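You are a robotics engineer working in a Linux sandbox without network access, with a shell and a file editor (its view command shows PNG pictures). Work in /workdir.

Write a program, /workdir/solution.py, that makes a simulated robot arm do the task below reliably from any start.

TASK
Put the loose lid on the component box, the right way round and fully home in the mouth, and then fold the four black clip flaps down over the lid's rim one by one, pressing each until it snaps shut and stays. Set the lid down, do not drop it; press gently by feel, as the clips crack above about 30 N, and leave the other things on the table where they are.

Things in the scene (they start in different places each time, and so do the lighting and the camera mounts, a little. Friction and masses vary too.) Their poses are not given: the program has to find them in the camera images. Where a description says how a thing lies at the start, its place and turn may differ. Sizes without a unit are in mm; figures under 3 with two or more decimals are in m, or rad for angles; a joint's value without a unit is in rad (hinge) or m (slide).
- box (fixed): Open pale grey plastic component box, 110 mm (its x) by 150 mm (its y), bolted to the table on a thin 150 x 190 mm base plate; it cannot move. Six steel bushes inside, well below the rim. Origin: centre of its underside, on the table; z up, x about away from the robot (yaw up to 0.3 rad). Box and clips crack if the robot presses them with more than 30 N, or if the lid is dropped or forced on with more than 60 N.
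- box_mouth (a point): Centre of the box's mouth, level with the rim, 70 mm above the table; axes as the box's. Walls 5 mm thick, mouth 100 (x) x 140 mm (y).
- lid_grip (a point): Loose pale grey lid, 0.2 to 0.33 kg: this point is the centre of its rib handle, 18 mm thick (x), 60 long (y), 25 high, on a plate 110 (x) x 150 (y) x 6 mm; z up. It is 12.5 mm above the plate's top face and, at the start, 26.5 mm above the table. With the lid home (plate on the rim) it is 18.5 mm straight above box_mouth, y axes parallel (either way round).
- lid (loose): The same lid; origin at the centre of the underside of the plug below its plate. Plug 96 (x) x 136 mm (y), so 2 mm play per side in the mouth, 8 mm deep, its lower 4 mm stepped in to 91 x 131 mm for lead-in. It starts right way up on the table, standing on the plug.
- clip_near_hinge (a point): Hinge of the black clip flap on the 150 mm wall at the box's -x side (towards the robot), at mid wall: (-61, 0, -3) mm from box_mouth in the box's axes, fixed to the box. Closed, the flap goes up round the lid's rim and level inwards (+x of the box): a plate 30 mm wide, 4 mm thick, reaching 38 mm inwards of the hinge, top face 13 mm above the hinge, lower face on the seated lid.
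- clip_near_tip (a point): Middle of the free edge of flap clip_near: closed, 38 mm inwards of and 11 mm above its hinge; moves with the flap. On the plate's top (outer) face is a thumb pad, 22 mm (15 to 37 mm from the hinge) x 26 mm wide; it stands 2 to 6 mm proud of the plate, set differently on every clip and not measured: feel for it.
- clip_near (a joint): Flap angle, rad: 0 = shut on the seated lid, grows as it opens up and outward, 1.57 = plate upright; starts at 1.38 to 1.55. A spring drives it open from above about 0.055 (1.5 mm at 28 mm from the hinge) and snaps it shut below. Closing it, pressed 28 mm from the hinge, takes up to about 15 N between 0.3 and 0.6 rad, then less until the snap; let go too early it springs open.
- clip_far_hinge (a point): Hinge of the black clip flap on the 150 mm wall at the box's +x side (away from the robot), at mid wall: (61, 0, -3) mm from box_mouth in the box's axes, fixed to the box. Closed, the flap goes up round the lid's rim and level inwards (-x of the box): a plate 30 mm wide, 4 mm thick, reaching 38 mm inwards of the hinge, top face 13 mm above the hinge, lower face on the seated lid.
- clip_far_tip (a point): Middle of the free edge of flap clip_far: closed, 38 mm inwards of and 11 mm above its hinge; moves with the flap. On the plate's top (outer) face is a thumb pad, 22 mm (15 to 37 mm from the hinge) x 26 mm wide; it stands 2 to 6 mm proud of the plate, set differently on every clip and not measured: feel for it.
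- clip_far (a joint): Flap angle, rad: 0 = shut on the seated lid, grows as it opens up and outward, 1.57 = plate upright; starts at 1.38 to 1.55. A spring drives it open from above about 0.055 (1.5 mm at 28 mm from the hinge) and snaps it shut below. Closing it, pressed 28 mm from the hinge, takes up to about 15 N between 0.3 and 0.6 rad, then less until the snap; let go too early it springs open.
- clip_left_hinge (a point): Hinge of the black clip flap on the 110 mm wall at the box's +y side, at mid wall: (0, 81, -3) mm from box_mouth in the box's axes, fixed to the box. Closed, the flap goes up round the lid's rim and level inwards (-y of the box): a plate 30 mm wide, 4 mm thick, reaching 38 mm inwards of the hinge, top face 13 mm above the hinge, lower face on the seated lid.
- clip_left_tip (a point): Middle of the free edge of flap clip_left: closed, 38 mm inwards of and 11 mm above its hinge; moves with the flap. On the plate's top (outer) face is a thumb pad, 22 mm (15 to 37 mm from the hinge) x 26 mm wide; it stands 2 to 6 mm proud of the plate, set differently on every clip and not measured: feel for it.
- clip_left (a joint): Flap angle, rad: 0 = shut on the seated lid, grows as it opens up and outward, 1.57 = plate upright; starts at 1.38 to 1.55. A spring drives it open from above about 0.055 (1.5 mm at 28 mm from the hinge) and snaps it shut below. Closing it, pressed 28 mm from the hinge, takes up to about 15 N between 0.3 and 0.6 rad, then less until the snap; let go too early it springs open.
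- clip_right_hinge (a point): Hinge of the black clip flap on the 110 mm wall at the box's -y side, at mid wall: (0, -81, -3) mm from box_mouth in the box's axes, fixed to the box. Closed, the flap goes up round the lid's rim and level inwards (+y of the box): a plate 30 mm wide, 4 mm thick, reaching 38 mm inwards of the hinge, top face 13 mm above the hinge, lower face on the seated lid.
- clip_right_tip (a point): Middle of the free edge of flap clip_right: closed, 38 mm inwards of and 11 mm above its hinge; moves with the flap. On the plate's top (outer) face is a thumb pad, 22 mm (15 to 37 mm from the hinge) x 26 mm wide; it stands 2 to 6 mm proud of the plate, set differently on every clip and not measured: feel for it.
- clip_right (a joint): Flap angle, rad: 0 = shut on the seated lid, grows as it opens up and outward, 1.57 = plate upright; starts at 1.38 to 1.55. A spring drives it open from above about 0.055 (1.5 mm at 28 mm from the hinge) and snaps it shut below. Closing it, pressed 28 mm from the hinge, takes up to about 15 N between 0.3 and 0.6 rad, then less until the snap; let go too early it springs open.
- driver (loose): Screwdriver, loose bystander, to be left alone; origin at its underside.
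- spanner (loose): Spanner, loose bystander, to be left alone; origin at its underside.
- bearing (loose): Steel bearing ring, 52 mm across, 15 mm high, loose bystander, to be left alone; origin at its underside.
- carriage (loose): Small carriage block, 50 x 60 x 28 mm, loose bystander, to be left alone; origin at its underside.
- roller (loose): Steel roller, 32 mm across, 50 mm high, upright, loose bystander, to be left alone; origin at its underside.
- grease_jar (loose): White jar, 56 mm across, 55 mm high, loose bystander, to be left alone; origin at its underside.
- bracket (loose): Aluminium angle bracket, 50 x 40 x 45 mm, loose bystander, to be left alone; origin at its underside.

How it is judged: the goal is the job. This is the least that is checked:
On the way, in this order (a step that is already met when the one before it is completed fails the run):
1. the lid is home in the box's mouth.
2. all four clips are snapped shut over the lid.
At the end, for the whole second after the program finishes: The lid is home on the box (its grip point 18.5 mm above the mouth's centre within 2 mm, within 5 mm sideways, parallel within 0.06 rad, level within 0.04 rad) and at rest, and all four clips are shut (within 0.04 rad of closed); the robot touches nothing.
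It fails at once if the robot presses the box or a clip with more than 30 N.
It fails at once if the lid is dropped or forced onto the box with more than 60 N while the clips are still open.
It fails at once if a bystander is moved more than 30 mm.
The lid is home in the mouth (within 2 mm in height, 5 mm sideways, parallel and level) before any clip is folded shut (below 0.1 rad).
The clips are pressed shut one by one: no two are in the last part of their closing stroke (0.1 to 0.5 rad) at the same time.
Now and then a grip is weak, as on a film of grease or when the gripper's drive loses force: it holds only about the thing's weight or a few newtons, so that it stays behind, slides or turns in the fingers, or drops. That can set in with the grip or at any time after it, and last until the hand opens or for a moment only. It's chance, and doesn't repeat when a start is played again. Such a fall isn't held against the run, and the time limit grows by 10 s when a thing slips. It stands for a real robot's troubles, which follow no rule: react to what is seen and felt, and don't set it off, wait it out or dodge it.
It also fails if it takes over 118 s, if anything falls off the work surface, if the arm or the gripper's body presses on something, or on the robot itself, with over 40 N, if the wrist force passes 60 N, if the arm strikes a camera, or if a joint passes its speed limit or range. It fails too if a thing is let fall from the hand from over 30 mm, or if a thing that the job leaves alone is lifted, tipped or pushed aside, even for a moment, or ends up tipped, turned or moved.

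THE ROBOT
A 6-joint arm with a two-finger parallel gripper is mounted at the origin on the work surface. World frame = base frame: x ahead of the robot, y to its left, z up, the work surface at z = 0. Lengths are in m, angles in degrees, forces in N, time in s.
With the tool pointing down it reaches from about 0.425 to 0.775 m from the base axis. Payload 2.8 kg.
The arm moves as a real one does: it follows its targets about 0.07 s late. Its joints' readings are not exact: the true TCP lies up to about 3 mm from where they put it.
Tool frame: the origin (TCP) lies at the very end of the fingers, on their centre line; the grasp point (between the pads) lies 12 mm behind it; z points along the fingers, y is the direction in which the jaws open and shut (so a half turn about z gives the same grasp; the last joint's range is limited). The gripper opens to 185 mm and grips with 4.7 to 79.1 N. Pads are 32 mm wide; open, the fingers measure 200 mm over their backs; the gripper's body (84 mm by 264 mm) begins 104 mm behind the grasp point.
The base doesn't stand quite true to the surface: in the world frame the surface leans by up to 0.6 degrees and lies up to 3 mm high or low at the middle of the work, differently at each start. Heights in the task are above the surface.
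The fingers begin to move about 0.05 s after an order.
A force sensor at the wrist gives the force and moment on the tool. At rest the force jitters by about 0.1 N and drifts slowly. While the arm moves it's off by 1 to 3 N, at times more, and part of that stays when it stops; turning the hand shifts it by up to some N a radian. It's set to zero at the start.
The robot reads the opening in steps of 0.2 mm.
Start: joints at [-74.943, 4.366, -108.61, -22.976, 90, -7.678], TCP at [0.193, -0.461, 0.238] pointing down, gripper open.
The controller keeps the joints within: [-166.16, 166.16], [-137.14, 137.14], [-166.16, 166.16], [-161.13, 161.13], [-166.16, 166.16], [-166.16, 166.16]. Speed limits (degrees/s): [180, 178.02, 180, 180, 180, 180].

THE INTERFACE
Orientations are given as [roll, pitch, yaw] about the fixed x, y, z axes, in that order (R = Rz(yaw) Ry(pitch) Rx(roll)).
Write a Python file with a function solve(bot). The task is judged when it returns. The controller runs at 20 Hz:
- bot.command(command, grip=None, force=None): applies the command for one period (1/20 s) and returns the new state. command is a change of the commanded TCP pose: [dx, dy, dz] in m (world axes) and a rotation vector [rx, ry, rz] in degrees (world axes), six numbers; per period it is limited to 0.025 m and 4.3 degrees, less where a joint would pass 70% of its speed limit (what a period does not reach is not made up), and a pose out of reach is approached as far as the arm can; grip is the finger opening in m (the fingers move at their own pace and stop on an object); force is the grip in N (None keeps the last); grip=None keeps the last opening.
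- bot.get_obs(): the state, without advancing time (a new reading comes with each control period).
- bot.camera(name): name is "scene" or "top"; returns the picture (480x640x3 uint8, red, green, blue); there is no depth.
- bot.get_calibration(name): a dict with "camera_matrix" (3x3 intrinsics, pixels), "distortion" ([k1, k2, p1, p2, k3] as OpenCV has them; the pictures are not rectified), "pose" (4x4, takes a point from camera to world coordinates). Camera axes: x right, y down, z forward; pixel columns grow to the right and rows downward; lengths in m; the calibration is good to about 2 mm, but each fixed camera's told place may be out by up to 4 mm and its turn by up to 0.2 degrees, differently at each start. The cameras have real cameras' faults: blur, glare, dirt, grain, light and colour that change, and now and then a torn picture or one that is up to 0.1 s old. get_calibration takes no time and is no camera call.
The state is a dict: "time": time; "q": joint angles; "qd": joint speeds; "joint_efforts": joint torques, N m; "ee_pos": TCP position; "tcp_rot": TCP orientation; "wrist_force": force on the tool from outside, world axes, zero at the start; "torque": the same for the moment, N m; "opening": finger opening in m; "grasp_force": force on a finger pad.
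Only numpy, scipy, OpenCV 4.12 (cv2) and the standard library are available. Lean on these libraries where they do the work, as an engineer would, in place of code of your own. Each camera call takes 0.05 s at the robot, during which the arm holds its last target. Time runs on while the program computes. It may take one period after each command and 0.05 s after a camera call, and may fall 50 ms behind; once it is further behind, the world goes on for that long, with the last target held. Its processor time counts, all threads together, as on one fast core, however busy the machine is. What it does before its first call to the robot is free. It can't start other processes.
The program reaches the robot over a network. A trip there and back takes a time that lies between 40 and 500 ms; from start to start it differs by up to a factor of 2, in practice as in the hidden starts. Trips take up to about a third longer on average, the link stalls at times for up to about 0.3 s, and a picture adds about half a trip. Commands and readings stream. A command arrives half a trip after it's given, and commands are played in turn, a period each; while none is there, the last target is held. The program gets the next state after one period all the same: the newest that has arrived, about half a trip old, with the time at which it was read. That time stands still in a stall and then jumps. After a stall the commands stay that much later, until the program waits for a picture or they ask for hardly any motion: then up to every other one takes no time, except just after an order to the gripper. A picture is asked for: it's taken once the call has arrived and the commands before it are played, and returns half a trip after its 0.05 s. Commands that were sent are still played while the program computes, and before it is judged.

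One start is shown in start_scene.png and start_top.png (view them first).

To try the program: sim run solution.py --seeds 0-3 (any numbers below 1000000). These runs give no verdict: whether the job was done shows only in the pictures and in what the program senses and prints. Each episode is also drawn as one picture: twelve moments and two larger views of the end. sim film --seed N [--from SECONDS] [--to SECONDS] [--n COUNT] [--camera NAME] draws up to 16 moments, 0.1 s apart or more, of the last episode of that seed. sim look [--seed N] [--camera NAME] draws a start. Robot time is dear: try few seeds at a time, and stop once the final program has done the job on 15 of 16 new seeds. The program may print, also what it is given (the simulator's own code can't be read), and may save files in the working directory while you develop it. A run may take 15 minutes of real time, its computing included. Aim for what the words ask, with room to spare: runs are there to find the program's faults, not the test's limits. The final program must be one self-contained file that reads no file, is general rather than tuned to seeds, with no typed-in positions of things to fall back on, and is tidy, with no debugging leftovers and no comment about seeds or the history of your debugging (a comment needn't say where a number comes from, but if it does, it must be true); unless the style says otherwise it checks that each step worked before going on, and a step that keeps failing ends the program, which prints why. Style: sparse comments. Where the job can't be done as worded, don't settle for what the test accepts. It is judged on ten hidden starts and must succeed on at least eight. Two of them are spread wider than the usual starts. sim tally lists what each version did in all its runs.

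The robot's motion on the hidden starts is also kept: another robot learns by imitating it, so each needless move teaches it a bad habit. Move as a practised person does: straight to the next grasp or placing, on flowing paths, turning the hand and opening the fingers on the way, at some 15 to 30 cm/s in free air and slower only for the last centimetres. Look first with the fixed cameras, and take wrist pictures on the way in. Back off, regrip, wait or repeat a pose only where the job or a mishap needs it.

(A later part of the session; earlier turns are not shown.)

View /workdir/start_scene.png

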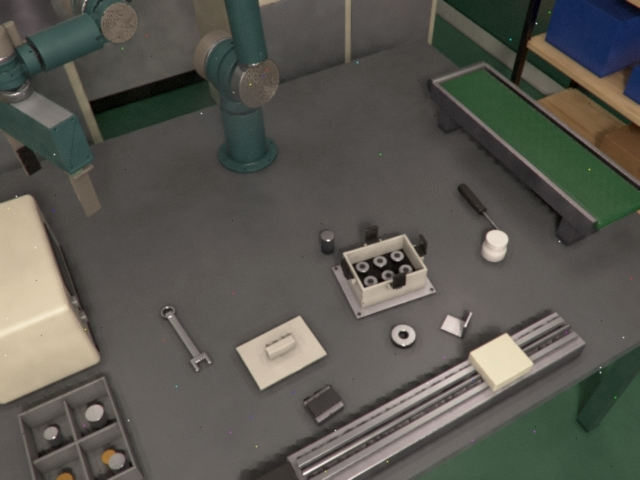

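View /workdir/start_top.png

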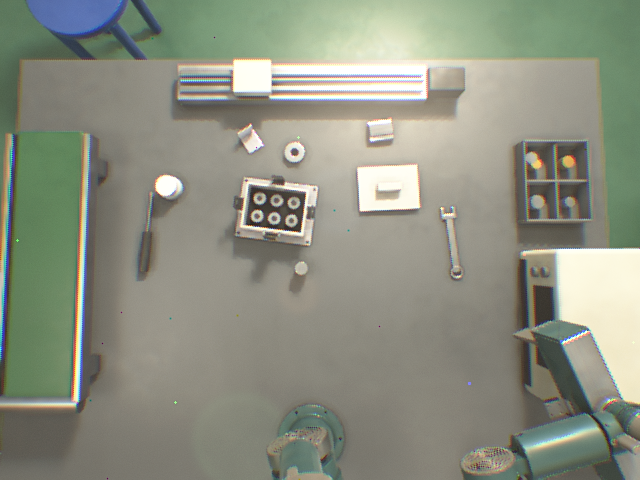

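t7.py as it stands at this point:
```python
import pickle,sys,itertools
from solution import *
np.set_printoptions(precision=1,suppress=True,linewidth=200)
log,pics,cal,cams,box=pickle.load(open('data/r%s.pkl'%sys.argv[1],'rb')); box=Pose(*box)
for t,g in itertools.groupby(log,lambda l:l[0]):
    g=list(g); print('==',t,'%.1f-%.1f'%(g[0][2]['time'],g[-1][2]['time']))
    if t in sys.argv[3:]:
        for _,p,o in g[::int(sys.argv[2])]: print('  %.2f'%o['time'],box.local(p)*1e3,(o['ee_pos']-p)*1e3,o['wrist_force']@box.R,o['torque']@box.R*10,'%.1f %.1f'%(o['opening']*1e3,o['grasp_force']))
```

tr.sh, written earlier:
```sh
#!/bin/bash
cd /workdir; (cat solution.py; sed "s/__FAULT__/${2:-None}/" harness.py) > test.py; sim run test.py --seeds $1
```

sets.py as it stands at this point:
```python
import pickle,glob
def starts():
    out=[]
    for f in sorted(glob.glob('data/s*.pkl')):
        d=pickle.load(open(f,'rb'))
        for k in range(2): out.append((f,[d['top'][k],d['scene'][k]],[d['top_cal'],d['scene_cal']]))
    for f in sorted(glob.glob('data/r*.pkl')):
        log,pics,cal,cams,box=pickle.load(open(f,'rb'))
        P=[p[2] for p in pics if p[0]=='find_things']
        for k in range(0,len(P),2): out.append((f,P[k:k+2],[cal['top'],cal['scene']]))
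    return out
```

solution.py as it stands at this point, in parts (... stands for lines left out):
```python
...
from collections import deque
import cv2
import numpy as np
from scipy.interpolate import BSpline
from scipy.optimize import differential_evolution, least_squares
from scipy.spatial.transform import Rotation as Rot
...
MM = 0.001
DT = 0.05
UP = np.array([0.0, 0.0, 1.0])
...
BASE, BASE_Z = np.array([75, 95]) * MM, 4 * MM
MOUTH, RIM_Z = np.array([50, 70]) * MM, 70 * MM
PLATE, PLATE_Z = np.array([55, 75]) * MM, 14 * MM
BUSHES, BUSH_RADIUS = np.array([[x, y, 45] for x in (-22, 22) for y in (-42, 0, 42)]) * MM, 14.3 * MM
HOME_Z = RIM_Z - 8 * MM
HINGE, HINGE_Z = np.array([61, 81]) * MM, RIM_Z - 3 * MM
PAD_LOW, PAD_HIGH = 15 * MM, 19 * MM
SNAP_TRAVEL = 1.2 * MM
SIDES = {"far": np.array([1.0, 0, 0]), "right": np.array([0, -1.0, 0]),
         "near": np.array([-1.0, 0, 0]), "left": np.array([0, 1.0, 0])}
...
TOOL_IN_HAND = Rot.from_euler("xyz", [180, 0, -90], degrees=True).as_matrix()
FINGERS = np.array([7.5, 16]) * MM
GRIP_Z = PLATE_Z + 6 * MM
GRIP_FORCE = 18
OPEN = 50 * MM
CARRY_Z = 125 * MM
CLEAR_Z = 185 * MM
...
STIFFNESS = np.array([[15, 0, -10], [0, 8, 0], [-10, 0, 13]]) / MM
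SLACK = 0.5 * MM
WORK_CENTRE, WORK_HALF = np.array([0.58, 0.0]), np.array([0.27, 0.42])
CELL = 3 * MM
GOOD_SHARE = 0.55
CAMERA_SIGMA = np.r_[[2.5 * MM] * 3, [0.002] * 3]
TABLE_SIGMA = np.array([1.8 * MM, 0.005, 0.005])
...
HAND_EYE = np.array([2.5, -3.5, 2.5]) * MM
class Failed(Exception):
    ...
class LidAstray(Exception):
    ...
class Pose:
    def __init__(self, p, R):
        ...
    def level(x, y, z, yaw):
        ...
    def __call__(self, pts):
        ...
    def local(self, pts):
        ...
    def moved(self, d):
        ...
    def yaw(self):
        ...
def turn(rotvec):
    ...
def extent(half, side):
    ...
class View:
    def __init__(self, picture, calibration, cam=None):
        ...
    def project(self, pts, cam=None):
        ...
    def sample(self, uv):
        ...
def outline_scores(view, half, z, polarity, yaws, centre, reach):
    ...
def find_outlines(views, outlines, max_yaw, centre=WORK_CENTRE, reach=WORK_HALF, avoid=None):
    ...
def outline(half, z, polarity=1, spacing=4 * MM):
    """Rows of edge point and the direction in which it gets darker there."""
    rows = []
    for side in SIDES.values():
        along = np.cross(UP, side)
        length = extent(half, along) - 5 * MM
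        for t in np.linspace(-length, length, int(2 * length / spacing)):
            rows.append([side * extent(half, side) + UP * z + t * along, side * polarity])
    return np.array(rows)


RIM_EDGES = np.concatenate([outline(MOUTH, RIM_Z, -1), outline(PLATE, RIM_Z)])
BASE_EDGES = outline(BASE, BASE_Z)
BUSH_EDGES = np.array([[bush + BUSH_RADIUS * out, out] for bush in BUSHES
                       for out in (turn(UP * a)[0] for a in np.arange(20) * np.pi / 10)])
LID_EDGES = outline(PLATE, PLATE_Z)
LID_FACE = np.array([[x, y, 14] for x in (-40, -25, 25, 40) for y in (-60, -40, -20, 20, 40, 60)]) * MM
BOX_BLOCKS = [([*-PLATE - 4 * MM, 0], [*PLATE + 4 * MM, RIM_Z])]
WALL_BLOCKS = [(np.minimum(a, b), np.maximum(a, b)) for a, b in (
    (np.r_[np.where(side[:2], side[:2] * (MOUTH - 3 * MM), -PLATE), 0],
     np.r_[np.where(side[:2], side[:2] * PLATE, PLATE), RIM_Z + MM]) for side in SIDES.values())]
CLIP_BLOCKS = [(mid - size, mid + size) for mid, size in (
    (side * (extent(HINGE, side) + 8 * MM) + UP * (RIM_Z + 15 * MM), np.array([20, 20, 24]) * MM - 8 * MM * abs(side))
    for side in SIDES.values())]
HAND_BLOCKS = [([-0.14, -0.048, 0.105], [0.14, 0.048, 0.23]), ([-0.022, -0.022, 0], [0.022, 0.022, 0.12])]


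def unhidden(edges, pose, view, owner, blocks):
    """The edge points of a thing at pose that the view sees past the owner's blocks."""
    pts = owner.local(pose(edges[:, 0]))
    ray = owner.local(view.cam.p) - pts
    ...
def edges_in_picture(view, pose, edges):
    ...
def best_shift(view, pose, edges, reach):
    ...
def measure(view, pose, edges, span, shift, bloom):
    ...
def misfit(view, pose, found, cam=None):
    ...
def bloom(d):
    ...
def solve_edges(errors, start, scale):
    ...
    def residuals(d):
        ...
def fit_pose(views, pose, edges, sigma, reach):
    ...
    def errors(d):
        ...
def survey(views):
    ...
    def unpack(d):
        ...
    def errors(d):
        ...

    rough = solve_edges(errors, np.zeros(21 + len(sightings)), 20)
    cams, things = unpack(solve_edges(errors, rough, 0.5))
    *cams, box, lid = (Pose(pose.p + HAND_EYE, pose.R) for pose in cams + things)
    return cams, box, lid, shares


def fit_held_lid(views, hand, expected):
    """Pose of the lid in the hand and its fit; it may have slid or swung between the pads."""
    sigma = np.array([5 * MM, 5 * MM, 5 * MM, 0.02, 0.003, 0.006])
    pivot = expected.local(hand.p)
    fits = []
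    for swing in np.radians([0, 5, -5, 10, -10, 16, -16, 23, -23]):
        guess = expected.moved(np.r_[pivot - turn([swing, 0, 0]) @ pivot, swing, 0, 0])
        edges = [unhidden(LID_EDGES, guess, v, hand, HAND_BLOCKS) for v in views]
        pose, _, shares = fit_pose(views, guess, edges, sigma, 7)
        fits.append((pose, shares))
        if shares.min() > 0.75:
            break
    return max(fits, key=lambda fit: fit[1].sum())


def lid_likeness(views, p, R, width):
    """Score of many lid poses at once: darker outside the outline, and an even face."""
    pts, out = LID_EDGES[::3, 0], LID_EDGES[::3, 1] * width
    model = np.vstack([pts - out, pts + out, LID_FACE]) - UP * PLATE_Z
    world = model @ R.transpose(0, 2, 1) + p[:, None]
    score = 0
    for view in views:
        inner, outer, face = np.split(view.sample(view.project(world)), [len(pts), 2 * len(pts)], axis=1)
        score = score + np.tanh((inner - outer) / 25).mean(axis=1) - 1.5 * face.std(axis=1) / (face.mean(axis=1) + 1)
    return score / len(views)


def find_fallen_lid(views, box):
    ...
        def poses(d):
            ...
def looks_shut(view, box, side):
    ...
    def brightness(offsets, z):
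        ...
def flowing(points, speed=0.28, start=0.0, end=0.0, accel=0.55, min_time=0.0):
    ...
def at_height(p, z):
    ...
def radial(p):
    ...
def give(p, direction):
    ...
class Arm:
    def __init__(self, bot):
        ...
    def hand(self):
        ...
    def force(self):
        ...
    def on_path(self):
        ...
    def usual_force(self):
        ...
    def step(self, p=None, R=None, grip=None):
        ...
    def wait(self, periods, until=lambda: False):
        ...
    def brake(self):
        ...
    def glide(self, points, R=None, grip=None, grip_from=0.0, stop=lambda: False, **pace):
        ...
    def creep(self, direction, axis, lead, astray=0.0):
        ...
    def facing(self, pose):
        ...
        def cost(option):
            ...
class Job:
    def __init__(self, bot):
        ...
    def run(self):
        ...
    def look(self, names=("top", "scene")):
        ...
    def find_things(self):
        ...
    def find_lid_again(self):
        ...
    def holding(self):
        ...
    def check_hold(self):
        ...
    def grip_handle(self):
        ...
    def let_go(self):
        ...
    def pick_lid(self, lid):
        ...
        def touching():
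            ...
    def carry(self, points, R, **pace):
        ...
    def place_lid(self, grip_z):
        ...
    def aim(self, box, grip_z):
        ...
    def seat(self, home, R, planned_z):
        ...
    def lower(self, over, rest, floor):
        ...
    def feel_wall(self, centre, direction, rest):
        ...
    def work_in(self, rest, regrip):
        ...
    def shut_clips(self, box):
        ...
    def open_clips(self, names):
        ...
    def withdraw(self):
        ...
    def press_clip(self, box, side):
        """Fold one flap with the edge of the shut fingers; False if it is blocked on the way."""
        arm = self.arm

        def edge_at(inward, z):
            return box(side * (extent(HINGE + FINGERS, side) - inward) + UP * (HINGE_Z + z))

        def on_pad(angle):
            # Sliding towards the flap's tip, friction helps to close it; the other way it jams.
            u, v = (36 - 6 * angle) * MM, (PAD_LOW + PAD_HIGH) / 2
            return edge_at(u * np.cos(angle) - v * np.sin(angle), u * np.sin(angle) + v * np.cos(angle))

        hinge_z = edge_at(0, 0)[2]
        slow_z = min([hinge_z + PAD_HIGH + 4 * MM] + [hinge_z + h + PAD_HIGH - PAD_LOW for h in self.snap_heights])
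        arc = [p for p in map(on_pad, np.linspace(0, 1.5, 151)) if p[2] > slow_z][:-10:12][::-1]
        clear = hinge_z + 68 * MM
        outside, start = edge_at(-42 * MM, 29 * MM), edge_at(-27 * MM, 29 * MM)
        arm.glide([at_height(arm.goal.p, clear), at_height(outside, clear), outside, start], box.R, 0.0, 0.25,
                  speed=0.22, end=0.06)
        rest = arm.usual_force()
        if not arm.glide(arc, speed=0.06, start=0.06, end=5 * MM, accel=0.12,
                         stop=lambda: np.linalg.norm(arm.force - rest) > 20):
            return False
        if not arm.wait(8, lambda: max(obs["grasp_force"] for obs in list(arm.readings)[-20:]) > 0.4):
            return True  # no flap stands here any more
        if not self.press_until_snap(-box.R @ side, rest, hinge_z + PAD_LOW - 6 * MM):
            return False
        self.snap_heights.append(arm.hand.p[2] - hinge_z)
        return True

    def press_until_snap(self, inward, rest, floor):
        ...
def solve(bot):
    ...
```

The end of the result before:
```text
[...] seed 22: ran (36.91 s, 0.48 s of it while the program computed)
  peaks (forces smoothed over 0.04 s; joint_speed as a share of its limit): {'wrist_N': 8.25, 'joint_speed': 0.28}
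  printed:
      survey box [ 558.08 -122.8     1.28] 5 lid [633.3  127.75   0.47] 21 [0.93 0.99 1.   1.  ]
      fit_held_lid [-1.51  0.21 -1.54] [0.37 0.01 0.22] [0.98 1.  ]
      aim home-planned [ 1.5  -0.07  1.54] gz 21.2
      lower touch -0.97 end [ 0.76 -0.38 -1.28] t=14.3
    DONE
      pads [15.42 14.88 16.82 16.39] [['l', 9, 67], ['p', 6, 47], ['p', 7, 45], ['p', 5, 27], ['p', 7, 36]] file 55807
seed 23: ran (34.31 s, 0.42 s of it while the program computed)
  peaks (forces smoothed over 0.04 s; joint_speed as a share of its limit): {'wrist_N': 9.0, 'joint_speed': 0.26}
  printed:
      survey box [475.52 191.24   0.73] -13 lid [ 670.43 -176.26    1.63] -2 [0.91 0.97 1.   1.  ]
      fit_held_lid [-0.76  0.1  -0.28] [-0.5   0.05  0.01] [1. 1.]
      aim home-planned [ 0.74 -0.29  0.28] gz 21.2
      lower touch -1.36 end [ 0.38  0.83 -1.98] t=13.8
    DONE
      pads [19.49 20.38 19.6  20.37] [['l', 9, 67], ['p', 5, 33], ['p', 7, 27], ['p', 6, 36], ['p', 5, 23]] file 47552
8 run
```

```bash
cd /workdir; cat > t13.py <<'E'
import pickle,sys
import solution
from solution import *
np.set_printoptions(precision=2,suppress=True,linewidth=200)
rows=[]
for f in sys.argv[1:]:
    log,pics,cal,cams,box=pickle.load(open(f,'rb'))
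    P=[p for p in pics if p[0]=='aim'][:2]
    V=[View(im,cal[n],Pose(*cams[n])) for t,n,im,o in P];o=P[1][3]
    hand=Pose(o['ee_pos'],Rot.from_euler('xyz',o['tcp_rot'],degrees=True).as_matrix()@TOOL_IN_HAND.T)
    exp=Pose(hand(-UP*.0212),hand.R);fits=[]
    def spy(*a,_f=fit_pose):
        r=_f(*a);fits.append(r);print('  ',exp.local(r[0].p)*1e3,Rot.from_matrix(exp.R.T@r[0].R).as_rotvec(degrees=True),r[2]);return r
    solution.fit_pose=spy;print(f)
    lid,sh=fit_held_lid(V,hand,exp);row=[]
    for L in(fits[0][0],lid):
      for v in V:
        E=unhidden(LID_EDGES,L,v,hand,HAND_BLOCKS);seen=measure(v,L,E,1.25,0,.25)
        c=v.project(L.p);S=5
        im=cv2.cvtColor(cv2.resize(cv2.getRectSubPix(v.grey,(100,100),tuple(np.round(c)+.5)),None,fx=S,fy=S,interpolation=cv2.INTER_CUBIC).clip(0,255).astype('u1'),cv2.COLOR_GRAY2BGR)
        for u,col in((v.project(L(E[:,0])),(0,200,0)),(seen[1],(0,0,255))):
            for w in u: cv2.circle(im,tuple(np.round((w-np.round(c)+49.5)*S-.5).astype(int)),1,col,-1)
        row.append(im)
    rows.append(np.hstack(row))
cv2.imwrite('z.png',np.vstack(rows))
E
python3 t13.py data/r63214.pkl data/old/r58755.pkl data/old/r51481.pkl; python3 t7.py 63214 3 lower | head -24
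```

View /workdir/z.png

```text
data/r63214.pkl
   [ 0.13  1.03 -1.45] [ 0.21 -0.01  0.12] [0.68 1.  ]
   [0.26 1.7  2.59] [ 4.54 -0.01  0.09] [0.68 1.  ]
   [ 0.12 -0.71 -5.35] [-4.47 -0.01  0.11] [0.62 0.98]
   [0.34 2.39 6.82] [ 9.36 -0.01  0.1 ] [0.67 0.91]
   [ 0.1  -2.86 -8.99] [-9.3 -0.   0.1] [0.62 0.87]
   [ 0.6   3.04 10.95] [14.86 -0.01  0.07] [0.68 0.8 ]
   [ -0.26  -6.39 -11.71] [-15.34   0.     0.06] [0.62 0.73]
   [ 1.1   2.63 14.64] [21.21 -0.    0.05] [0.4  0.69]
   [ -0.47 -11.48 -14.76] [-22.23  -0.     0.04] [0.54 0.67]
data/old/r58755.pkl
   [-7.51  1.14 -1.82] [-0.02  0.01  0.11] [0.93 0.96]
data/old/r51481.pkl
   [ 2.36 -0.86 -3.54] [-0.17 -0.    0.14] [0.95 0.71]
   [ 2.08  0.79 -6.5 ] [ 4.33 -0.01  0.15] [0.97 0.69]
   [ 2.75 -2.62 -1.35] [-4.71  0.01  0.07] [0.95 0.71]
   [  1.9    2.35 -10.77] [ 8.74 -0.01  0.08] [0.97 0.64]
   [ 3.06 -4.81 -0.69] [-9.63  0.    0.06] [0.93 0.65]
   [  1.96   4.1  -14.01] [13.23 -0.   -0.05] [0.85 0.62]
   [ 4.01 -7.13 -1.01] [-15.05   0.    -0.  ] [0.87 0.55]
   [ 0.32 16.83 -6.96] [22.43 -0.02  0.07] [0.19 0.43]
   [  4.54 -10.69  -7.84] [-21.62   0.01   0.05] [0.79 0.45]
== pick_lid 1.2-5.1
== grip_handle 5.1-5.8
== carry 5.8-7.8
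== aim 7.9-8.0
== carry 8.9-9.9
== seat 10.0-10.3
== lower 10.4-12.0
  10.38 [-0.2 -0.2 86.7] [ 0.4 -1.5  5.1] [ 0.3  0.4 -2.1] [ 1.7 -0.1  0.1] 18.0 18.0
  10.47 [-0.2 -0.2 86.5] [ 0.4 -1.   3.3] [ 0.5  0.5 -2.6] [1.7 0.  0.1] 18.0 18.0
  10.68 [-0.3 -0.2 86.1] [ 0.9 -0.8  2.4] [-0.  -0.2  2. ] [2.3 0.7 0.2] 18.0 18.0
  10.83 [-0.3 -0.2 86. ] [ 0.9 -0.8  2.4] [0.7 0.1 2.1] [ 2.2 -1.3  0. ] 18.0 18.0
  10.95 [-0.3 -0.2 85.5] [ 0.5 -0.7  1.9] [ 0.9 -0.   1.8] [ 2.6 -2.8 -0.4] 18.0 18.0
  11.14 [-0.3 -0.2 84.7] [ 0.3 -0.7  2.2] [ 0.6 -0.2  2.1] [ 2.2 -1.8 -0.2] 18.0 18.0
  11.28 [-0.3 -0.2 84.2] [ 0.2 -0.6  2.1] [ 0.7 -0.6  2. ] [ 1.9 -1.9 -0.3] 18.0 18.0
  11.40 [-0.3 -0.2 83.5] [ 0.1 -0.3  1.9] [ 0.3 -0.4  1.9] [ 2.1 -2.  -0.3] 18.0 18.0
  11.57 [-0.3 -0.2 82.7] [ 0.1 -0.3  2.1] [ 0.2 -0.4  2.1] [ 2.1 -1.3 -0.1] 18.0 18.0
  11.68 [-0.3 -0.2 82.1] [ 0.1 -0.3  2.3] [-0.1 -0.3  2.1] [ 2.1 -1.2 -0.1] 18.0 18.0
  11.88 [-0.3 -0.2 81.5] [ 0.2 -0.3  1.8] [-0.1 -0.5  2. ] [ 1.7 -1.3 -0.1] 18.0 18.0
  12.03 [-0.3 -0.2 82.7] [ 0.4 -0.3  0.5] [-0.8  0.2  4.3] [ 3.3  0.3 -0. ] 18.0 18.0
== work_in 12.1-12.3
== let_go 12.4-12.6
== grip_handle 12.7-13.1
== work_in 13.1-13.5
== feel_wall 13.5-14.2
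```

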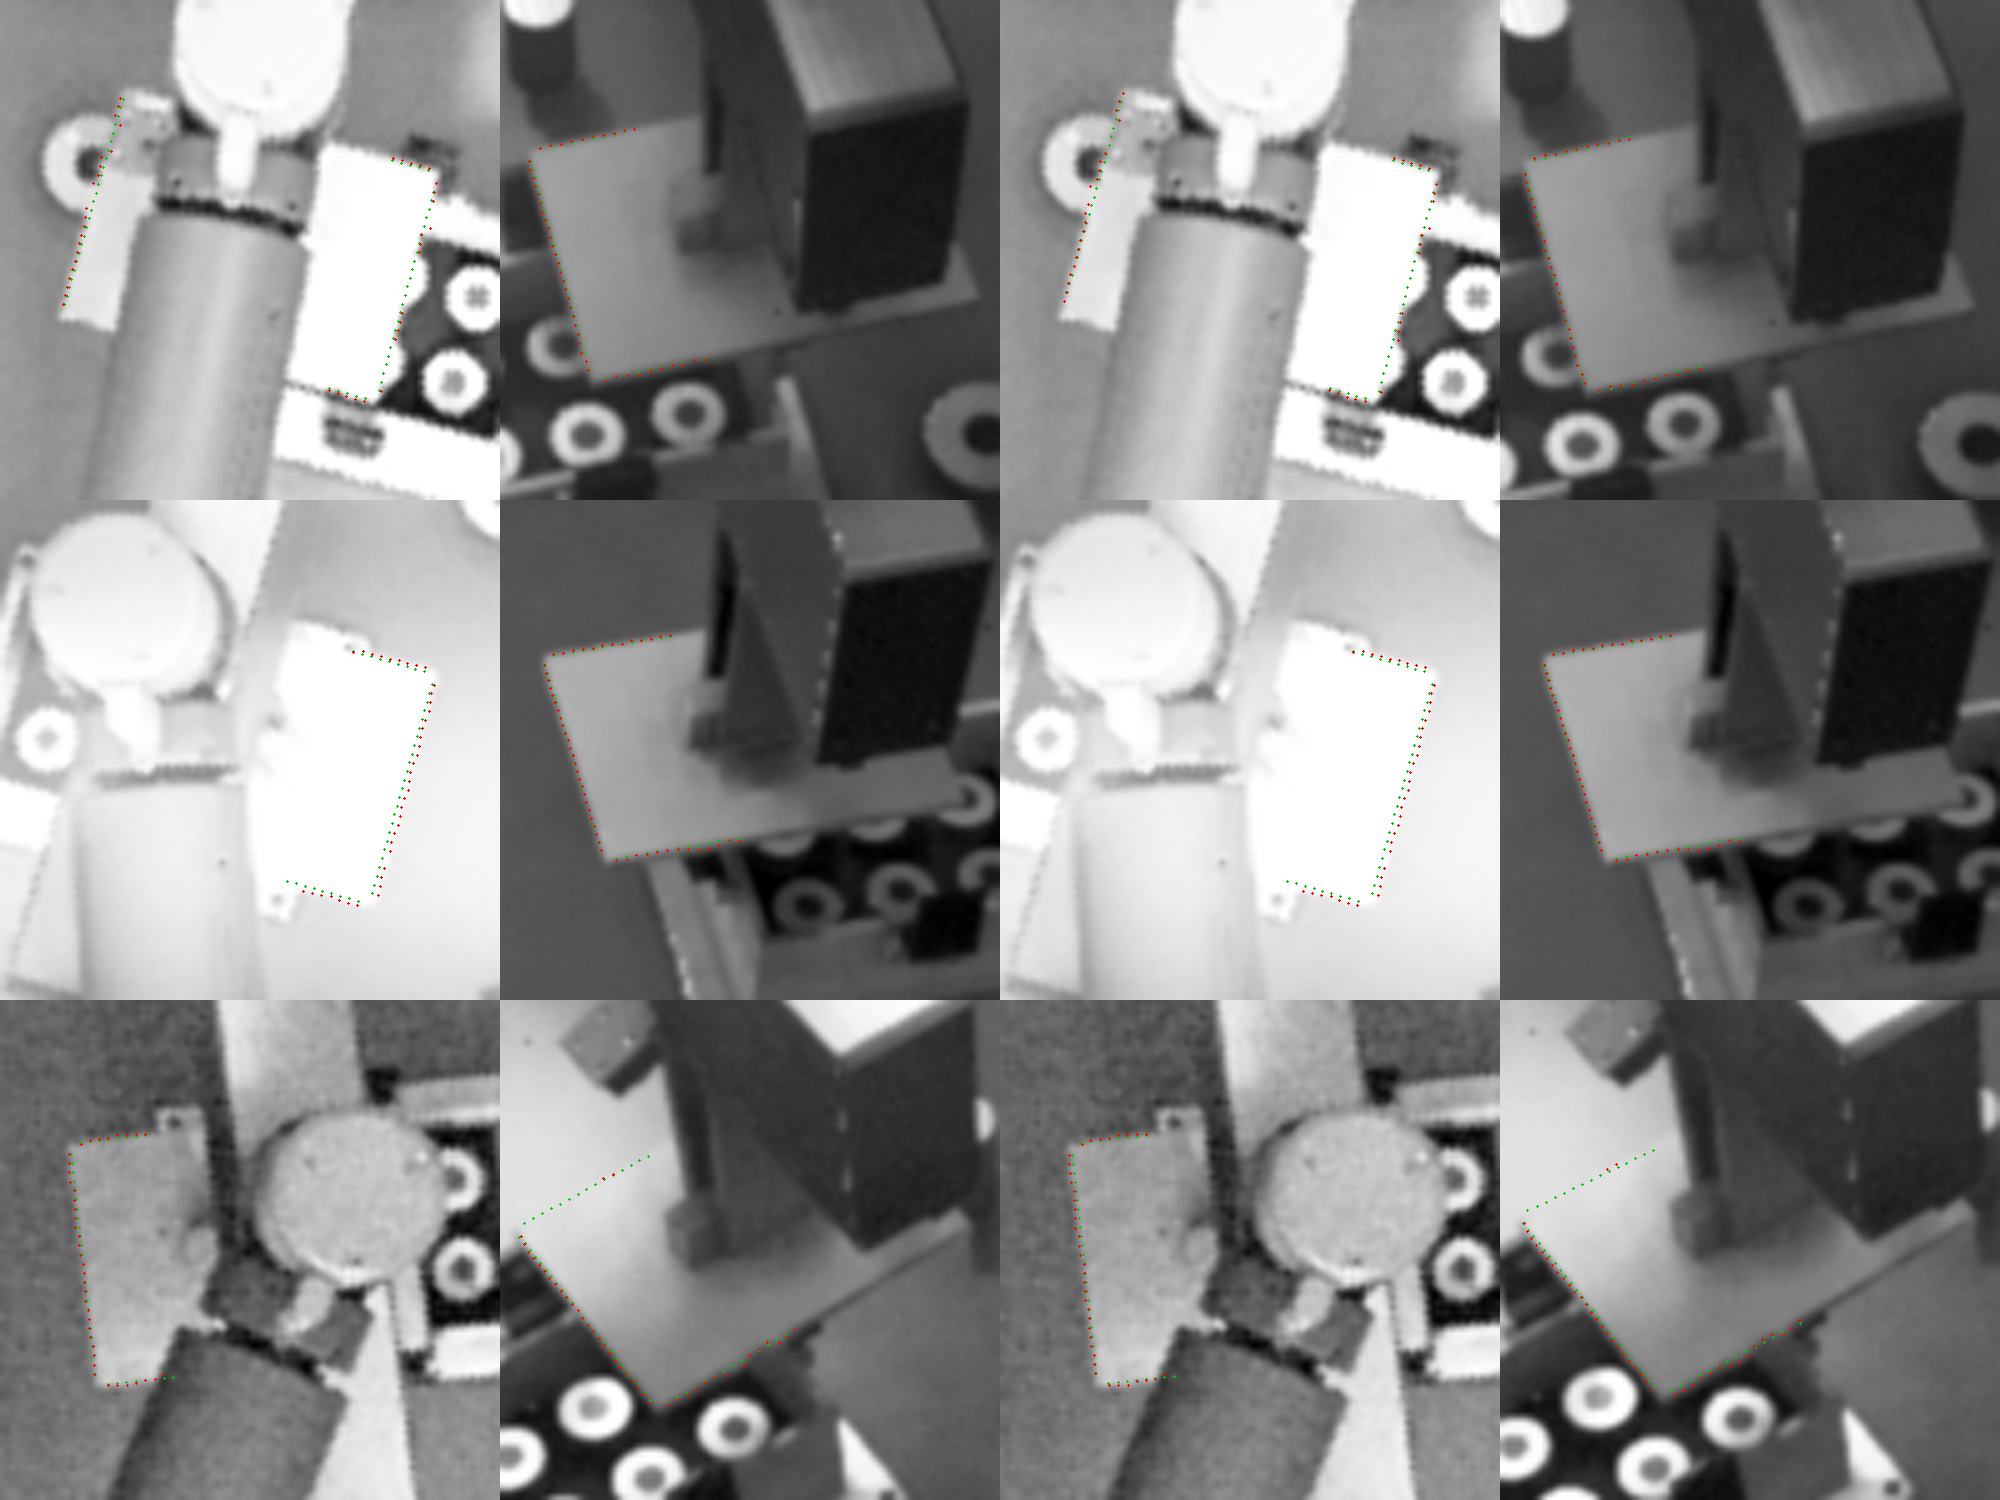

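```bash
cd /workdir; python3 - <<'E'
s=open('solution.py').read()
def rep(a,b):
    global s
    assert a in s,a
    s=s.replace(a,b)
rep("([-0.14, -0.048, 0.105], [0.14, 0.048, 0.23])","([-0.132, -0.042, 0.116], [0.132, 0.042, 0.23])")
rep("PAD_HIGH + 4 * MM]","PAD_HIGH + 5 * MM]")
open('solution.py','w').write(s)
E
cat > t14.py <<'E'
import pickle,glob
from solution import *
np.set_printoptions(precision=1,suppress=True,linewidth=200)
for f in sorted(glob.glob('data/r*.pkl')+glob.glob('data/old/r*.pkl')):
    log,pics,cal,cams,box=pickle.load(open(f,'rb'))
    P=[p for p in pics if p[0]=='aim'][-2:]
    if not P: continue
    V=[View(im,cal[n],Pose(cams[n][0]+HAND_EYE*('old' in f),cams[n][1])) for t,n,im,o in P];o=P[1][3]
    hand=Pose(o['ee_pos'],Rot.from_euler('xyz',o['tcp_rot'],degrees=True).as_matrix()@TOOL_IN_HAND.T)
    exp=Pose(hand(-UP*.0212),hand.R);print(f[-9:],end=' ')
    for sw,st in((0,.005),(0,.15),(.14,.15),(-.14,.15)):
        g=exp.moved(np.r_[0,0,0,sw,0,0])
        E=[unhidden(LID_EDGES,g,v,hand,HAND_BLOCKS) for v in V]
        p,_,sh=fit_pose(V,g,E,np.array([.005,.005,.005,st,.003,.006]),7)
        print(exp.local(p.p)*1e3,'%.1f'%Rot.from_matrix(exp.R.T@p.R).as_rotvec(degrees=True)[0],(sh*100).astype(int),end=' | ')
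    print([len(e) for e in E])
E
python3 t14.py
```

```text
45545.pkl [ 1.3 -2.1 -4.4] 0.2 [ 86 100] | [ 1.2 -1.2 -3.7] 2.0 [86 96] | [ 1.3 -1.  -3.5] 2.2 [91 98] | [ 1.1 -1.5 -4. ] 1.6 [ 80 100] | [47, 79]
47880.pkl [ 0.5  3.  -0. ] 0.0 [100 100] | [ 0.5  3.  -0. ] 0.0 [100 100] | [0.4 3.  0. ] 0.2 [100 100] | [0.6 2.8 0. ] -0.3 [100 100] | [41, 75]
50588.pkl [-0.2 -3.6  0.4] -0.0 [75 97] | [-0.3 -3.7  0.2] -0.3 [75 97] | [-0.2 -3.6  0.4] -0.1 [75 97] | [-0.3 -3.8  0.1] -0.5 [74 97] | [66, 72]
51481.pkl [ 0.7  3.2 -0.1] -0.1 [93 75] | [0.7 1.9 0.1] -2.6 [93 78] | [ 0.8  2.1 -0.3] -2.3 [91 78] | [0.7 1.6 0.4] -3.4 [93 75] | [43, 65]
51809.pkl [-0.6 -0.  -2.1] -0.0 [89 91] | [-0.8 -0.2 -2.5] -0.5 [89 91] | [-0.7 -0.2 -2.3] -0.4 [89 92] | [-0.8 -0.2 -2.6] -0.6 [89 92] | [66, 71]
52015.pkl [ 0.1  1.9 -1.1] -0.1 [ 97 100] | [ 0.2  1.3 -1. ] -1.3 [ 97 100] | [ 0.2  1.4 -1. ] -1.1 [ 97 100] | [ 0.2  1.1 -0.8] -1.5 [100 100] | [41, 72]
52043.pkl [-0.9 -3.  -2.3] 0.1 [94 86] | [-0.8 -2.7 -2.3] 0.9 [94 89] | [-0.8 -2.7 -2.4] 1.1 [93 90] | [-0.8 -2.7 -2.3] 0.9 [94 89] | [68, 75]
53326.pkl [-0.  -1.9 -0.3] -0.1 [82 95] | [-0.1 -2.2 -0.4] -1.0 [84 96] | [-0.1 -2.2 -0.4] -0.9 [81 96] | [-0.2 -2.2 -0.6] -1.0 [85 96] | [49, 83]
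53857.pkl [-0.1 -2.   1. ] 0.1 [83 84] | [ 0.1 -1.8  1.3] 0.5 [83 87] | [ 0.  -1.6  1.3] 0.8 [83 85] | [ 0.1 -3.3 -2.8] -4.1 [87 58] | [47, 80]
54204.pkl [2.8 3.2 2. ] 0.0 [100  89] | [2.8 3.3 1.8] 0.2 [100  89] | [ 2.8  4.  -0.4] 2.7 [100  66] | [2.8 3.3 1.9] 0.1 [100  89] | [43, 75]
54452.pkl [ 2.2 -3.   0.3] 0.1 [100 100] | [ 2.2 -2.8  0.4] 0.4 [100 100] | [ 2.3 -2.8  0.5] 0.5 [100 100] | [ 2.2 -2.8  0.4] 0.4 [100 100] | [45, 80]
55911.pkl [-2.1  3.8  0.3] -0.0 [95 97] | [-2.1  3.8  0.5] -0.3 [95 95] | [-2.2  3.8  0.5] -0.2 [94 95] | [-2.1  3.7  0.7] -0.5 [95 95] | [68, 69]
58755.pkl [-3.8 -1.3  1.5] -0.0 [91 85] | [-3.9 -1.4  1.2] -0.4 [89 85] | [-3.9 -1.3  1.5] -0.0 [91 86] | [-3.8 -1.7  0.4] -1.4 [95 81] | [45, 77]
59648.pkl [ 1.8 -1.9  0.6] -0.0 [100  77] | [ 1.7 -2.1  0.4] -0.5 [100  80] | [ 1.7 -2.   0.5] -0.3 [100  79] | [ 1.7 -2.2  0.3] -0.7 [100  80] | [41, 76]
59663.pkl [ 1.6 -0.5 -0.9] 0.1 [100  73] | [ 1.9  0.1 -0. ] 2.1 [100  75] | [2.  0.3 0.2] 2.5 [100  74] | [ 1.9  0.  -0.1] 1.9 [100  75] | [41, 76]
61269.pkl [ 0.8  4.  -2. ] -0.1 [77 98] | [ 1.   2.9 -1.2] -2.1 [77 95] | [ 0.9  3.1 -1.3] -1.8 [77 96] | [ 1.   2.8 -1.2] -2.3 [79 95] | [43, 66]
61522.pkl [-1.6 -4.6 -2.6] 0.0 [76 92] | [-1.6 -4.5 -2.4] 0.3 [77 94] | [-1.5 -4.5 -2.2] 0.4 [78 92] | [-1.6 -4.6 -2.6] 0.1 [76 94] | [68, 68]
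47552.pkl [-0.7  0.2 -0.2] -0.1 [ 97 100] | [-0.8 -0.1 -0.3] -0.8 [ 97 100] | [-0.7 -0.  -0.3] -0.7 [ 97 100] | [-0.8 -0.1 -0.4] -0.9 [100  98] | [43, 82]
51174.pkl [-0.6 -1.2 -0.9] 0.1 [100  98] | [-0.8 -0.6 -0.7] 1.3 [100  98] | [-0.8 -0.5 -0.6] 1.4 [100  98] | [-0.8 -0.6 -0.6] 1.2 [100  98] | [45, 76]
51398.pkl [-0.9  0.5 -1.7] 0.0 [100 100] | [-0.9  0.5 -1.7] 0.1 [100 100] | [-1.   0.6 -1.7] 0.2 [100 100] | [-0.9  0.5 -1.7] 0.0 [100 100] | [45, 75]
52258.pkl [ 0.4 -0.1 -0.8] 0.1 [81 81] | [ 0.5  0.3 -1.1] 1.1 [81 81] | [ 0.4  0.4 -1.1] 1.2 [78 79] | [ 0.4  0.3 -1.1] 0.9 [85 81] | [47, 82]
52762.pkl [-0.8  1.  -1.1] 0.1 [100  96] | [-0.9  1.1 -1.2] 0.5 [100  98] | [-1.   1.1 -1.2] 0.8 [100  98] | [-0.9  1.1 -1.2] 0.4 [100  97] | [43, 91]
55807.pkl [-1.6  0.1 -1.9] 0.0 [ 95 100] | [-1.7  0.3 -1.5] 0.8 [ 95 100] | [-1.6  0.4 -1.3] 0.9 [ 96 100] | [-1.7  0.3 -1.5] 0.7 [ 95 100] | [68, 71]
56899.pkl [-0.3  1.3 -0.3] 0.0 [88 98] | [-0.3  1.3 -0.3] 0.1 [88 98] | [-0.3  1.4 -0.2] 0.1 [87 98] | [-0.3  1.3 -0.3] -0.0 [88 97] | [68, 75]
63214.pkl [ 0.1  1.  -1.6] 0.0 [ 69 100] | [ 0.1  1.1 -1. ] 0.8 [ 71 100] | [ 0.1  1.2 -0.7] 1.2 [ 70 100] | [ 0.1  1.1 -0.8] 1.0 [ 72 100] | [68, 67]
```

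```bash
cd /workdir; python3 - <<'E'
s=open('solution.py').read()
a=s.index('def fit_held_lid');b=s.index('def lid_likeness')
s=s[:a]+'''def fit_held_lid(views, hand, expected):
    """Pose of the lid in the hand and its fit; it may have slid or swung between the pads."""
    pivot = expected.local(hand.p)

    def fit(swing, swing_sigma):
        guess = expected.moved(np.r_[pivot - turn([swing, 0, 0]) @ pivot, swing, 0, 0])
        edges = [unhidden(LID_EDGES, guess, v, hand, HAND_BLOCKS) for v in views]
        pose, _, shares = fit_pose(views, guess, edges, np.array([5 * MM] * 3 + [swing_sigma, 0.003, 0.006]), 7)
        return pose, shares

    level = fit(0, 0.005)
    swings = [0] if level[1].mean() > 0.8 else [0, 0.17, -0.17, 0.35, -0.35]
    swung = max((fit(swing, 0.15) for swing in swings), key=lambda result: result[1].sum())
    # A small swing cannot be told from the pictures' noise.
    clearly = abs(swung[0].R[:, 1] @ hand.R[:, 2]) > 0.07 and swung[1].sum() > level[1].sum()
    return swung if clearly else level


'''+s[b:]
open('solution.py','w').write(s)
E
python3 t7.py 51398 3 grip_handle carry | head -22; cp data/old/r47880.pkl data/r1.pkl; python3 t7.py 1 3 grip_handle carry | head -20; rm data/r1.pkl;  ./tr.sh 24-31 | grep -v drawn
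```

```text
== pick_lid 1.2-5.6
== grip_handle 5.6-6.2
  5.62 [ 53. 473.  20.] [ 0.   1.8 11.3] [-0.2 -0.4  0.2] [ 0.1 -0.  -0. ] 49.9 0.0
  5.78 [ 53. 473.  20.] [-0.1  1.6  4.6] [-0.4 -0.4  0. ] [ 0.   0.1 -0.1] 49.9 0.0
  5.93 [ 53. 473.  20.] [-0.3  0.9  1.2] [-0.  -0.  -0.3] [ 0.1 -0.1 -0. ] 49.9 0.0
  6.07 [ 53. 473.  20.] [0.1 0.1 1.1] [ 0.1 -0.1 -0.1] [-0.  -0.1  0. ] 35.5 0.0
== carry 6.2-7.0
  6.22 [ 53. 473.  21.] [ 0.3 -0.3  0.2] [-0.5  0.4  0.4] [2.2 0.  0.2] 18.0 18.0
  6.37 [ 53.  473.   30.9] [ 0.3 -0.3 -9.8] [-0.3  0.   0.5] [ 1.  -0.7  0.1] 18.0 13.8
  6.53 [ 52.9 472.9  53.4] [  0.3  -0.3 -32.3] [0.2 0.1 0. ] [ 0.9 -1.6  0.1] 18.0 7.5
  6.67 [ 52.8 472.9  86.6] [ -0.5  -0.7 -65.4] [ 0.3  0.4 -1.8] [ 1.1 -2.3  0.2] 18.0 7.5
  6.78 [ 52.7 472.8 112.4] [ -3.5  -1.7 -85.2] [-0.1 -0.3 -2.8] [ 0.7 -1.2  0.1] 18.0 7.5
  6.98 [ 52.7 472.8 125.1] [ -3.3  -1.6 -62.8] [-0.1 -0.1 -0.6] [-0.  -0.1  0.1] 1.5 0.0
== find_lid_again 7.1-8.7
== pick_lid 10.2-12.4
== grip_handle 12.4-13.0
  12.43 [ 46.9 469.8  19.7] [ 0.8 -0.   9.7] [-0.1 -0.3 -0.1] [-0.1  0.2  0.1] 49.9 0.0
  12.59 [ 46.9 469.8  19.7] [ 0.5 -0.1  3.7] [-0.3 -0.3 -0.3] [-0.1  0.1  0.1] 49.9 0.0
  12.76 [ 46.9 469.8  19.7] [ 0.2 -0.2  1. ] [ 0.1 -0.3 -0.2] [-0.2  0.1  0.1] 49.7 0.0
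  12.90 [ 46.9 469.8  19.7] [ 0.2 -0.2  1. ] [ 0.1 -0.1 -0.1] [-0.1 -0.   0.1] 29.5 0.0
== carry 13.1-15.6
  13.06 [ 46.9 469.8  20.6] [ 0.3 -0.2  0.2] [ 0.  -0.3  1.8] [-1.5  1.7 -0. ] 18.0 18.0
== pick_lid 1.3-6.0
== grip_handle 6.0-6.6
  6.05 [ 42.8 307.3  22. ] [ 1.   0.  11.1] [-1.7 -0.6 -0.4] [-0.   0.5  0.2] 49.9 0.0
  6.19 [ 42.8 307.3  22. ] [0.4 0.1 4.5] [-1.8 -0.6 -0.3] [0.  0.5 0.2] 49.9 0.0
  6.33 [ 42.8 307.3  22. ] [0.2 0.2 1.3] [-1.8 -0.7  0. ] [-0.1  0.5  0.2] 49.9 0.0
  6.49 [ 42.8 307.3  22. ] [0.2 0.2 0.9] [-1.9 -0.6  0.4] [0.1 0.5 0.2] 37.0 0.0
  6.61 [ 42.8 307.3  22. ] [0.3 0.2 1. ] [-2.6 -1.2  2.7] [-1.   0.6  0.3] 18.0 24.9
== carry 6.7-7.5
  6.66 [ 42.8 307.3  22.9] [0.3 0.2 0.1] [-1.5 -0.8  1.9] [-0.4 -0.4  0.4] 18.0 25.0
  6.84 [ 42.8 307.3  32.6] [ 0.3  0.2 -9.6] [-1.2 -0.6  0.9] [ 0.4 -1.5  0.3] 18.0 11.6
  6.96 [ 42.8 307.4  54.6] [  0.3   0.2 -31.5] [-1.2 -0.7  0.9] [ 0.6 -1.6  0.4] 18.0 10.8
  7.14 [ 42.8 307.6  87.2] [ -0.5   0.1 -63.9] [-1.  -0.4 -1.3] [ 0.6 -1.6  0.3] 18.0 10.8
  7.29 [ 42.7 307.7 113.3] [ -4.5  -0.4 -79.7] [-1.6 -0.8 -1.7] [0.1 0.2 0.2] 18.0 10.8
  7.43 [ 42.7 307.5 126.4] [ -4.3  -0.3 -68.8] [-1.6 -1.3 -0.9] [-0.   0.1  0.2] 2.8 0.0
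== find_lid_again 7.5-9.1
== pick_lid 10.5-12.6
== grip_handle 12.7-13.4
  12.68 [ 34.3 306.   21.7] [-0.1 -0.6 18.6] [-1.5 -0.2 -0.7] [0.2 0.3 0.2] 49.9 0.0
  12.78 [ 34.3 306.   21.7] [ 0.2 -0.6 11.9] [-1.7 -0.8 -0.3] [0.1 0.2 0.3] 49.9 0.0
  12.98 [ 34.3 306.   21.7] [ 0.5 -0.6  3.8] [-1.7 -0.5  0. ] [0.  0.1 0.2] 49.9 0.0
seed 24: ran (35.49 s, 0.4 s of it while the program computed)
  peaks (forces smoothed over 0.04 s; joint_speed as a share of its limit): {'wrist_N': 9.07, 'joint_speed': 0.26}
  printed:
      survey box [483.24 -67.82   0.09] 0 lid [576.89 228.64   1.39] -2 [0.95 0.99 1.   1.  ]
      fit_held_lid [-2.8  -0.99  0.62] [ 0.1  -0.01  0.3 ] [0.97 0.87]
      aim home-planned [ 2.81  1.01 -0.62] gz 21.2
      lower touch -0.73 end [ 0.8  -0.3  -1.03] t=14.3
    DONE
      pads [20.86 20.41 20.21 18.54] [['l', 9, 66], ['p', 5, 24], ['p', 5, 33], ['p', 5, 39], ['p', 6, 42]] file 48323
seed 25: ran (30.67 s, 0.47 s of it while the program computed)
  peaks (forces smoothed over 0.04 s; joint_speed as a share of its limit): {'wrist_N': 7.28, 'joint_speed': 0.32}
  printed:
      survey box [607.03  11.99  -0.69] -5 lid [ 493.73 -254.1     0.37] 10 [0.87 1.   1.   1.  ]
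      fit_held_lid [-1.07  0.27 -0.89] [-0.01  0.02  0.13] [0.82 1.  ]
      aim home-planned [ 1.06 -0.27  0.89] gz 21.0
      lower touch -1.30 end [ 0.74  0.66 -1.36] t=11.8
    DONE
      pads [18.64 20.15 20.43 18.76] [['l', 8, 56], ['p', 5, 30], ['p', 6, 21], ['p', 4, 21], ['p', 6, 22]] file 60703
seed 26: ran (34.52 s, 0.51 s of it while the program computed)
  peaks (forces smoothed over 0.04 s; joint_speed as a share of its limit): {'wrist_N': 11.82, 'joint_speed': 0.28}
  printed:
      survey box [479.63 138.5   -0.14] 7 lid [579.1  -50.96  -0.72] 2 [0.91 0.98 1.   1.  ]
      fit_held_lid [-1.5  -1.18 -0.78] [ 0.    0.01 -0.05] [0.89 0.79]
      aim home-planned [1.49 1.19 0.78] gz 21.2
      lower touch -1.63 end [ 0.41  0.8  -1.78] t=13.2
    DONE
      pads [15.67 17.97 16.69 15.63] [['l', 12, 69], ['p', 6, 43], ['p', 7, 22], ['p', 5, 34], ['p', 8, 33]] file 47963
seed 27: ran (32.34 s, 0.52 s of it while the program computed)
  peaks (forces smoothed over 0.04 s; joint_speed as a share of its limit): {'wrist_N': 8.42, 'joint_speed': 0.29}
  printed:
      survey box [606.28 221.47   3.14] -15 lid [ 546.93 -188.55    0.32] 8 [0.97 0.82 1.   1.  ]
      fit_held_lid [ 3.4   2.95 -1.96] [-0.04  0.04  0.11] [1.   0.96]
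      aim home-planned [-3.42 -2.96  1.96] gz 21.1
      lower touch -1.63 end [ 0.38  0.96 -1.82] t=12.4
    DONE
      pads [20.22 19.1  21.51 18.48] [['l', 9, 56], ['p', 5, 26], ['p', 6, 33], ['p', 5, 22], ['p', 5, 34]] file 60627
seed 28: ran (31.62 s, 0.68 s of it while the program computed)
  peaks (forces smoothed over 0.04 s; joint_speed as a share of its limit): {'wrist_N': 8.93, 'joint_speed': 0.31}
  printed:
      survey box [582.82 178.88   2.08] 4 lid [576.36 -83.13   1.25] 30 [0.9  0.99 1.   1.  ]
      fit_held_lid [-0.49 -0.25 -0.21] [-0.03  0.01  0.04] [0.98 0.96]
      aim home-planned [0.49 0.23 0.21] gz 21.1
      lower touch -0.26 end [ 0.61  0.67 -0.67] t=12.4
    DONE
      pads [22.13 20.31 20.15 21.4 ] [['l', 9, 55], ['p', 5, 18], ['p', 7, 32], ['p', 6, 32], ['p', 8, 24]] file 58281
seed 29: ran (34.26 s, 0.47 s of it while the program computed)
  peaks (forces smoothed over 0.04 s; joint_speed as a share of its limit): {'wrist_N': 8.18, 'joint_speed': 0.3}
  printed:
      survey box [596.85 144.99   0.37] -8 lid [611.63 -89.71   1.6 ] 26 [0.87 0.99 1.   1.  ]
      fit_held_lid [2.88 1.8  0.08] [-0.05  0.03  0.02] [1.   0.88]
      aim home-planned [-2.89 -1.82 -0.08] gz 21.1
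      lower touch -0.76 end [ 0.68  0.84 -1.  ] t=12.6
    DONE
      pads [19.   18.1  19.27 16.42] [['l', 8, 60], ['p', 6, 32], ['p', 6, 42], ['p', 5, 32], ['p', 7, 40]] file 59684
seed 30: ran (35.89 s, 0.42 s of it while the program computed)
  peaks (forces smoothed over 0.04 s; joint_speed as a share of its limit): {'wrist_N': 11.33, 'joint_speed': 0.36}
  printed:
      survey box [477.59 219.49  -1.13] 3 lid [ 541.74 -143.32   -0.29] -26 [0.96 0.94 1.   1.  ]
      fit_held_lid [-3.39 -0.49 -1.47] [ 0.   -0.01  0.06] [0.94 0.99]
      aim home-planned [3.39 0.48 1.47] gz 21.2
      lower touch -2.54 end [ 0.33  0.93 -2.77] t=13.8
    DONE
      pads [17.75 16.25 16.91 17.7 ] [['l', 11, 74], ['p', 7, 41], ['p', 6, 46], ['p', 5, 37], ['p', 6, 25]] file 47758
seed 31: ran (34.98 s, 0.41 s of it while the program computed)
  peaks (forces smoothed over 0.04 s; joint_speed as a share of its limit): {'wrist_N': 13.47, 'joint_speed': 0.38}
  printed:
      survey box [ 545.06 -169.45    1.79] -1 lid [461.87  99.6    1.97] -2 [0.93 0.97 1.   1.  ]
      fit_held_lid [ 0.51 -0.73 -1.32] [ 0.06 -0.01  0.27] [0.98 0.92]
      aim home-planned [-0.5   0.76  1.32] gz 21.2
      lower touch -0.92 end [ 0.79 -0.16 -1.11] t=13.3
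    DONE
      pads [18.06 18.61 18.83 15.72] [['l', 14, 63], ['p', 5, 33], ['p', 6, 28], ['p', 5, 35], ['p', 7, 50]] file 54506
8 run
```

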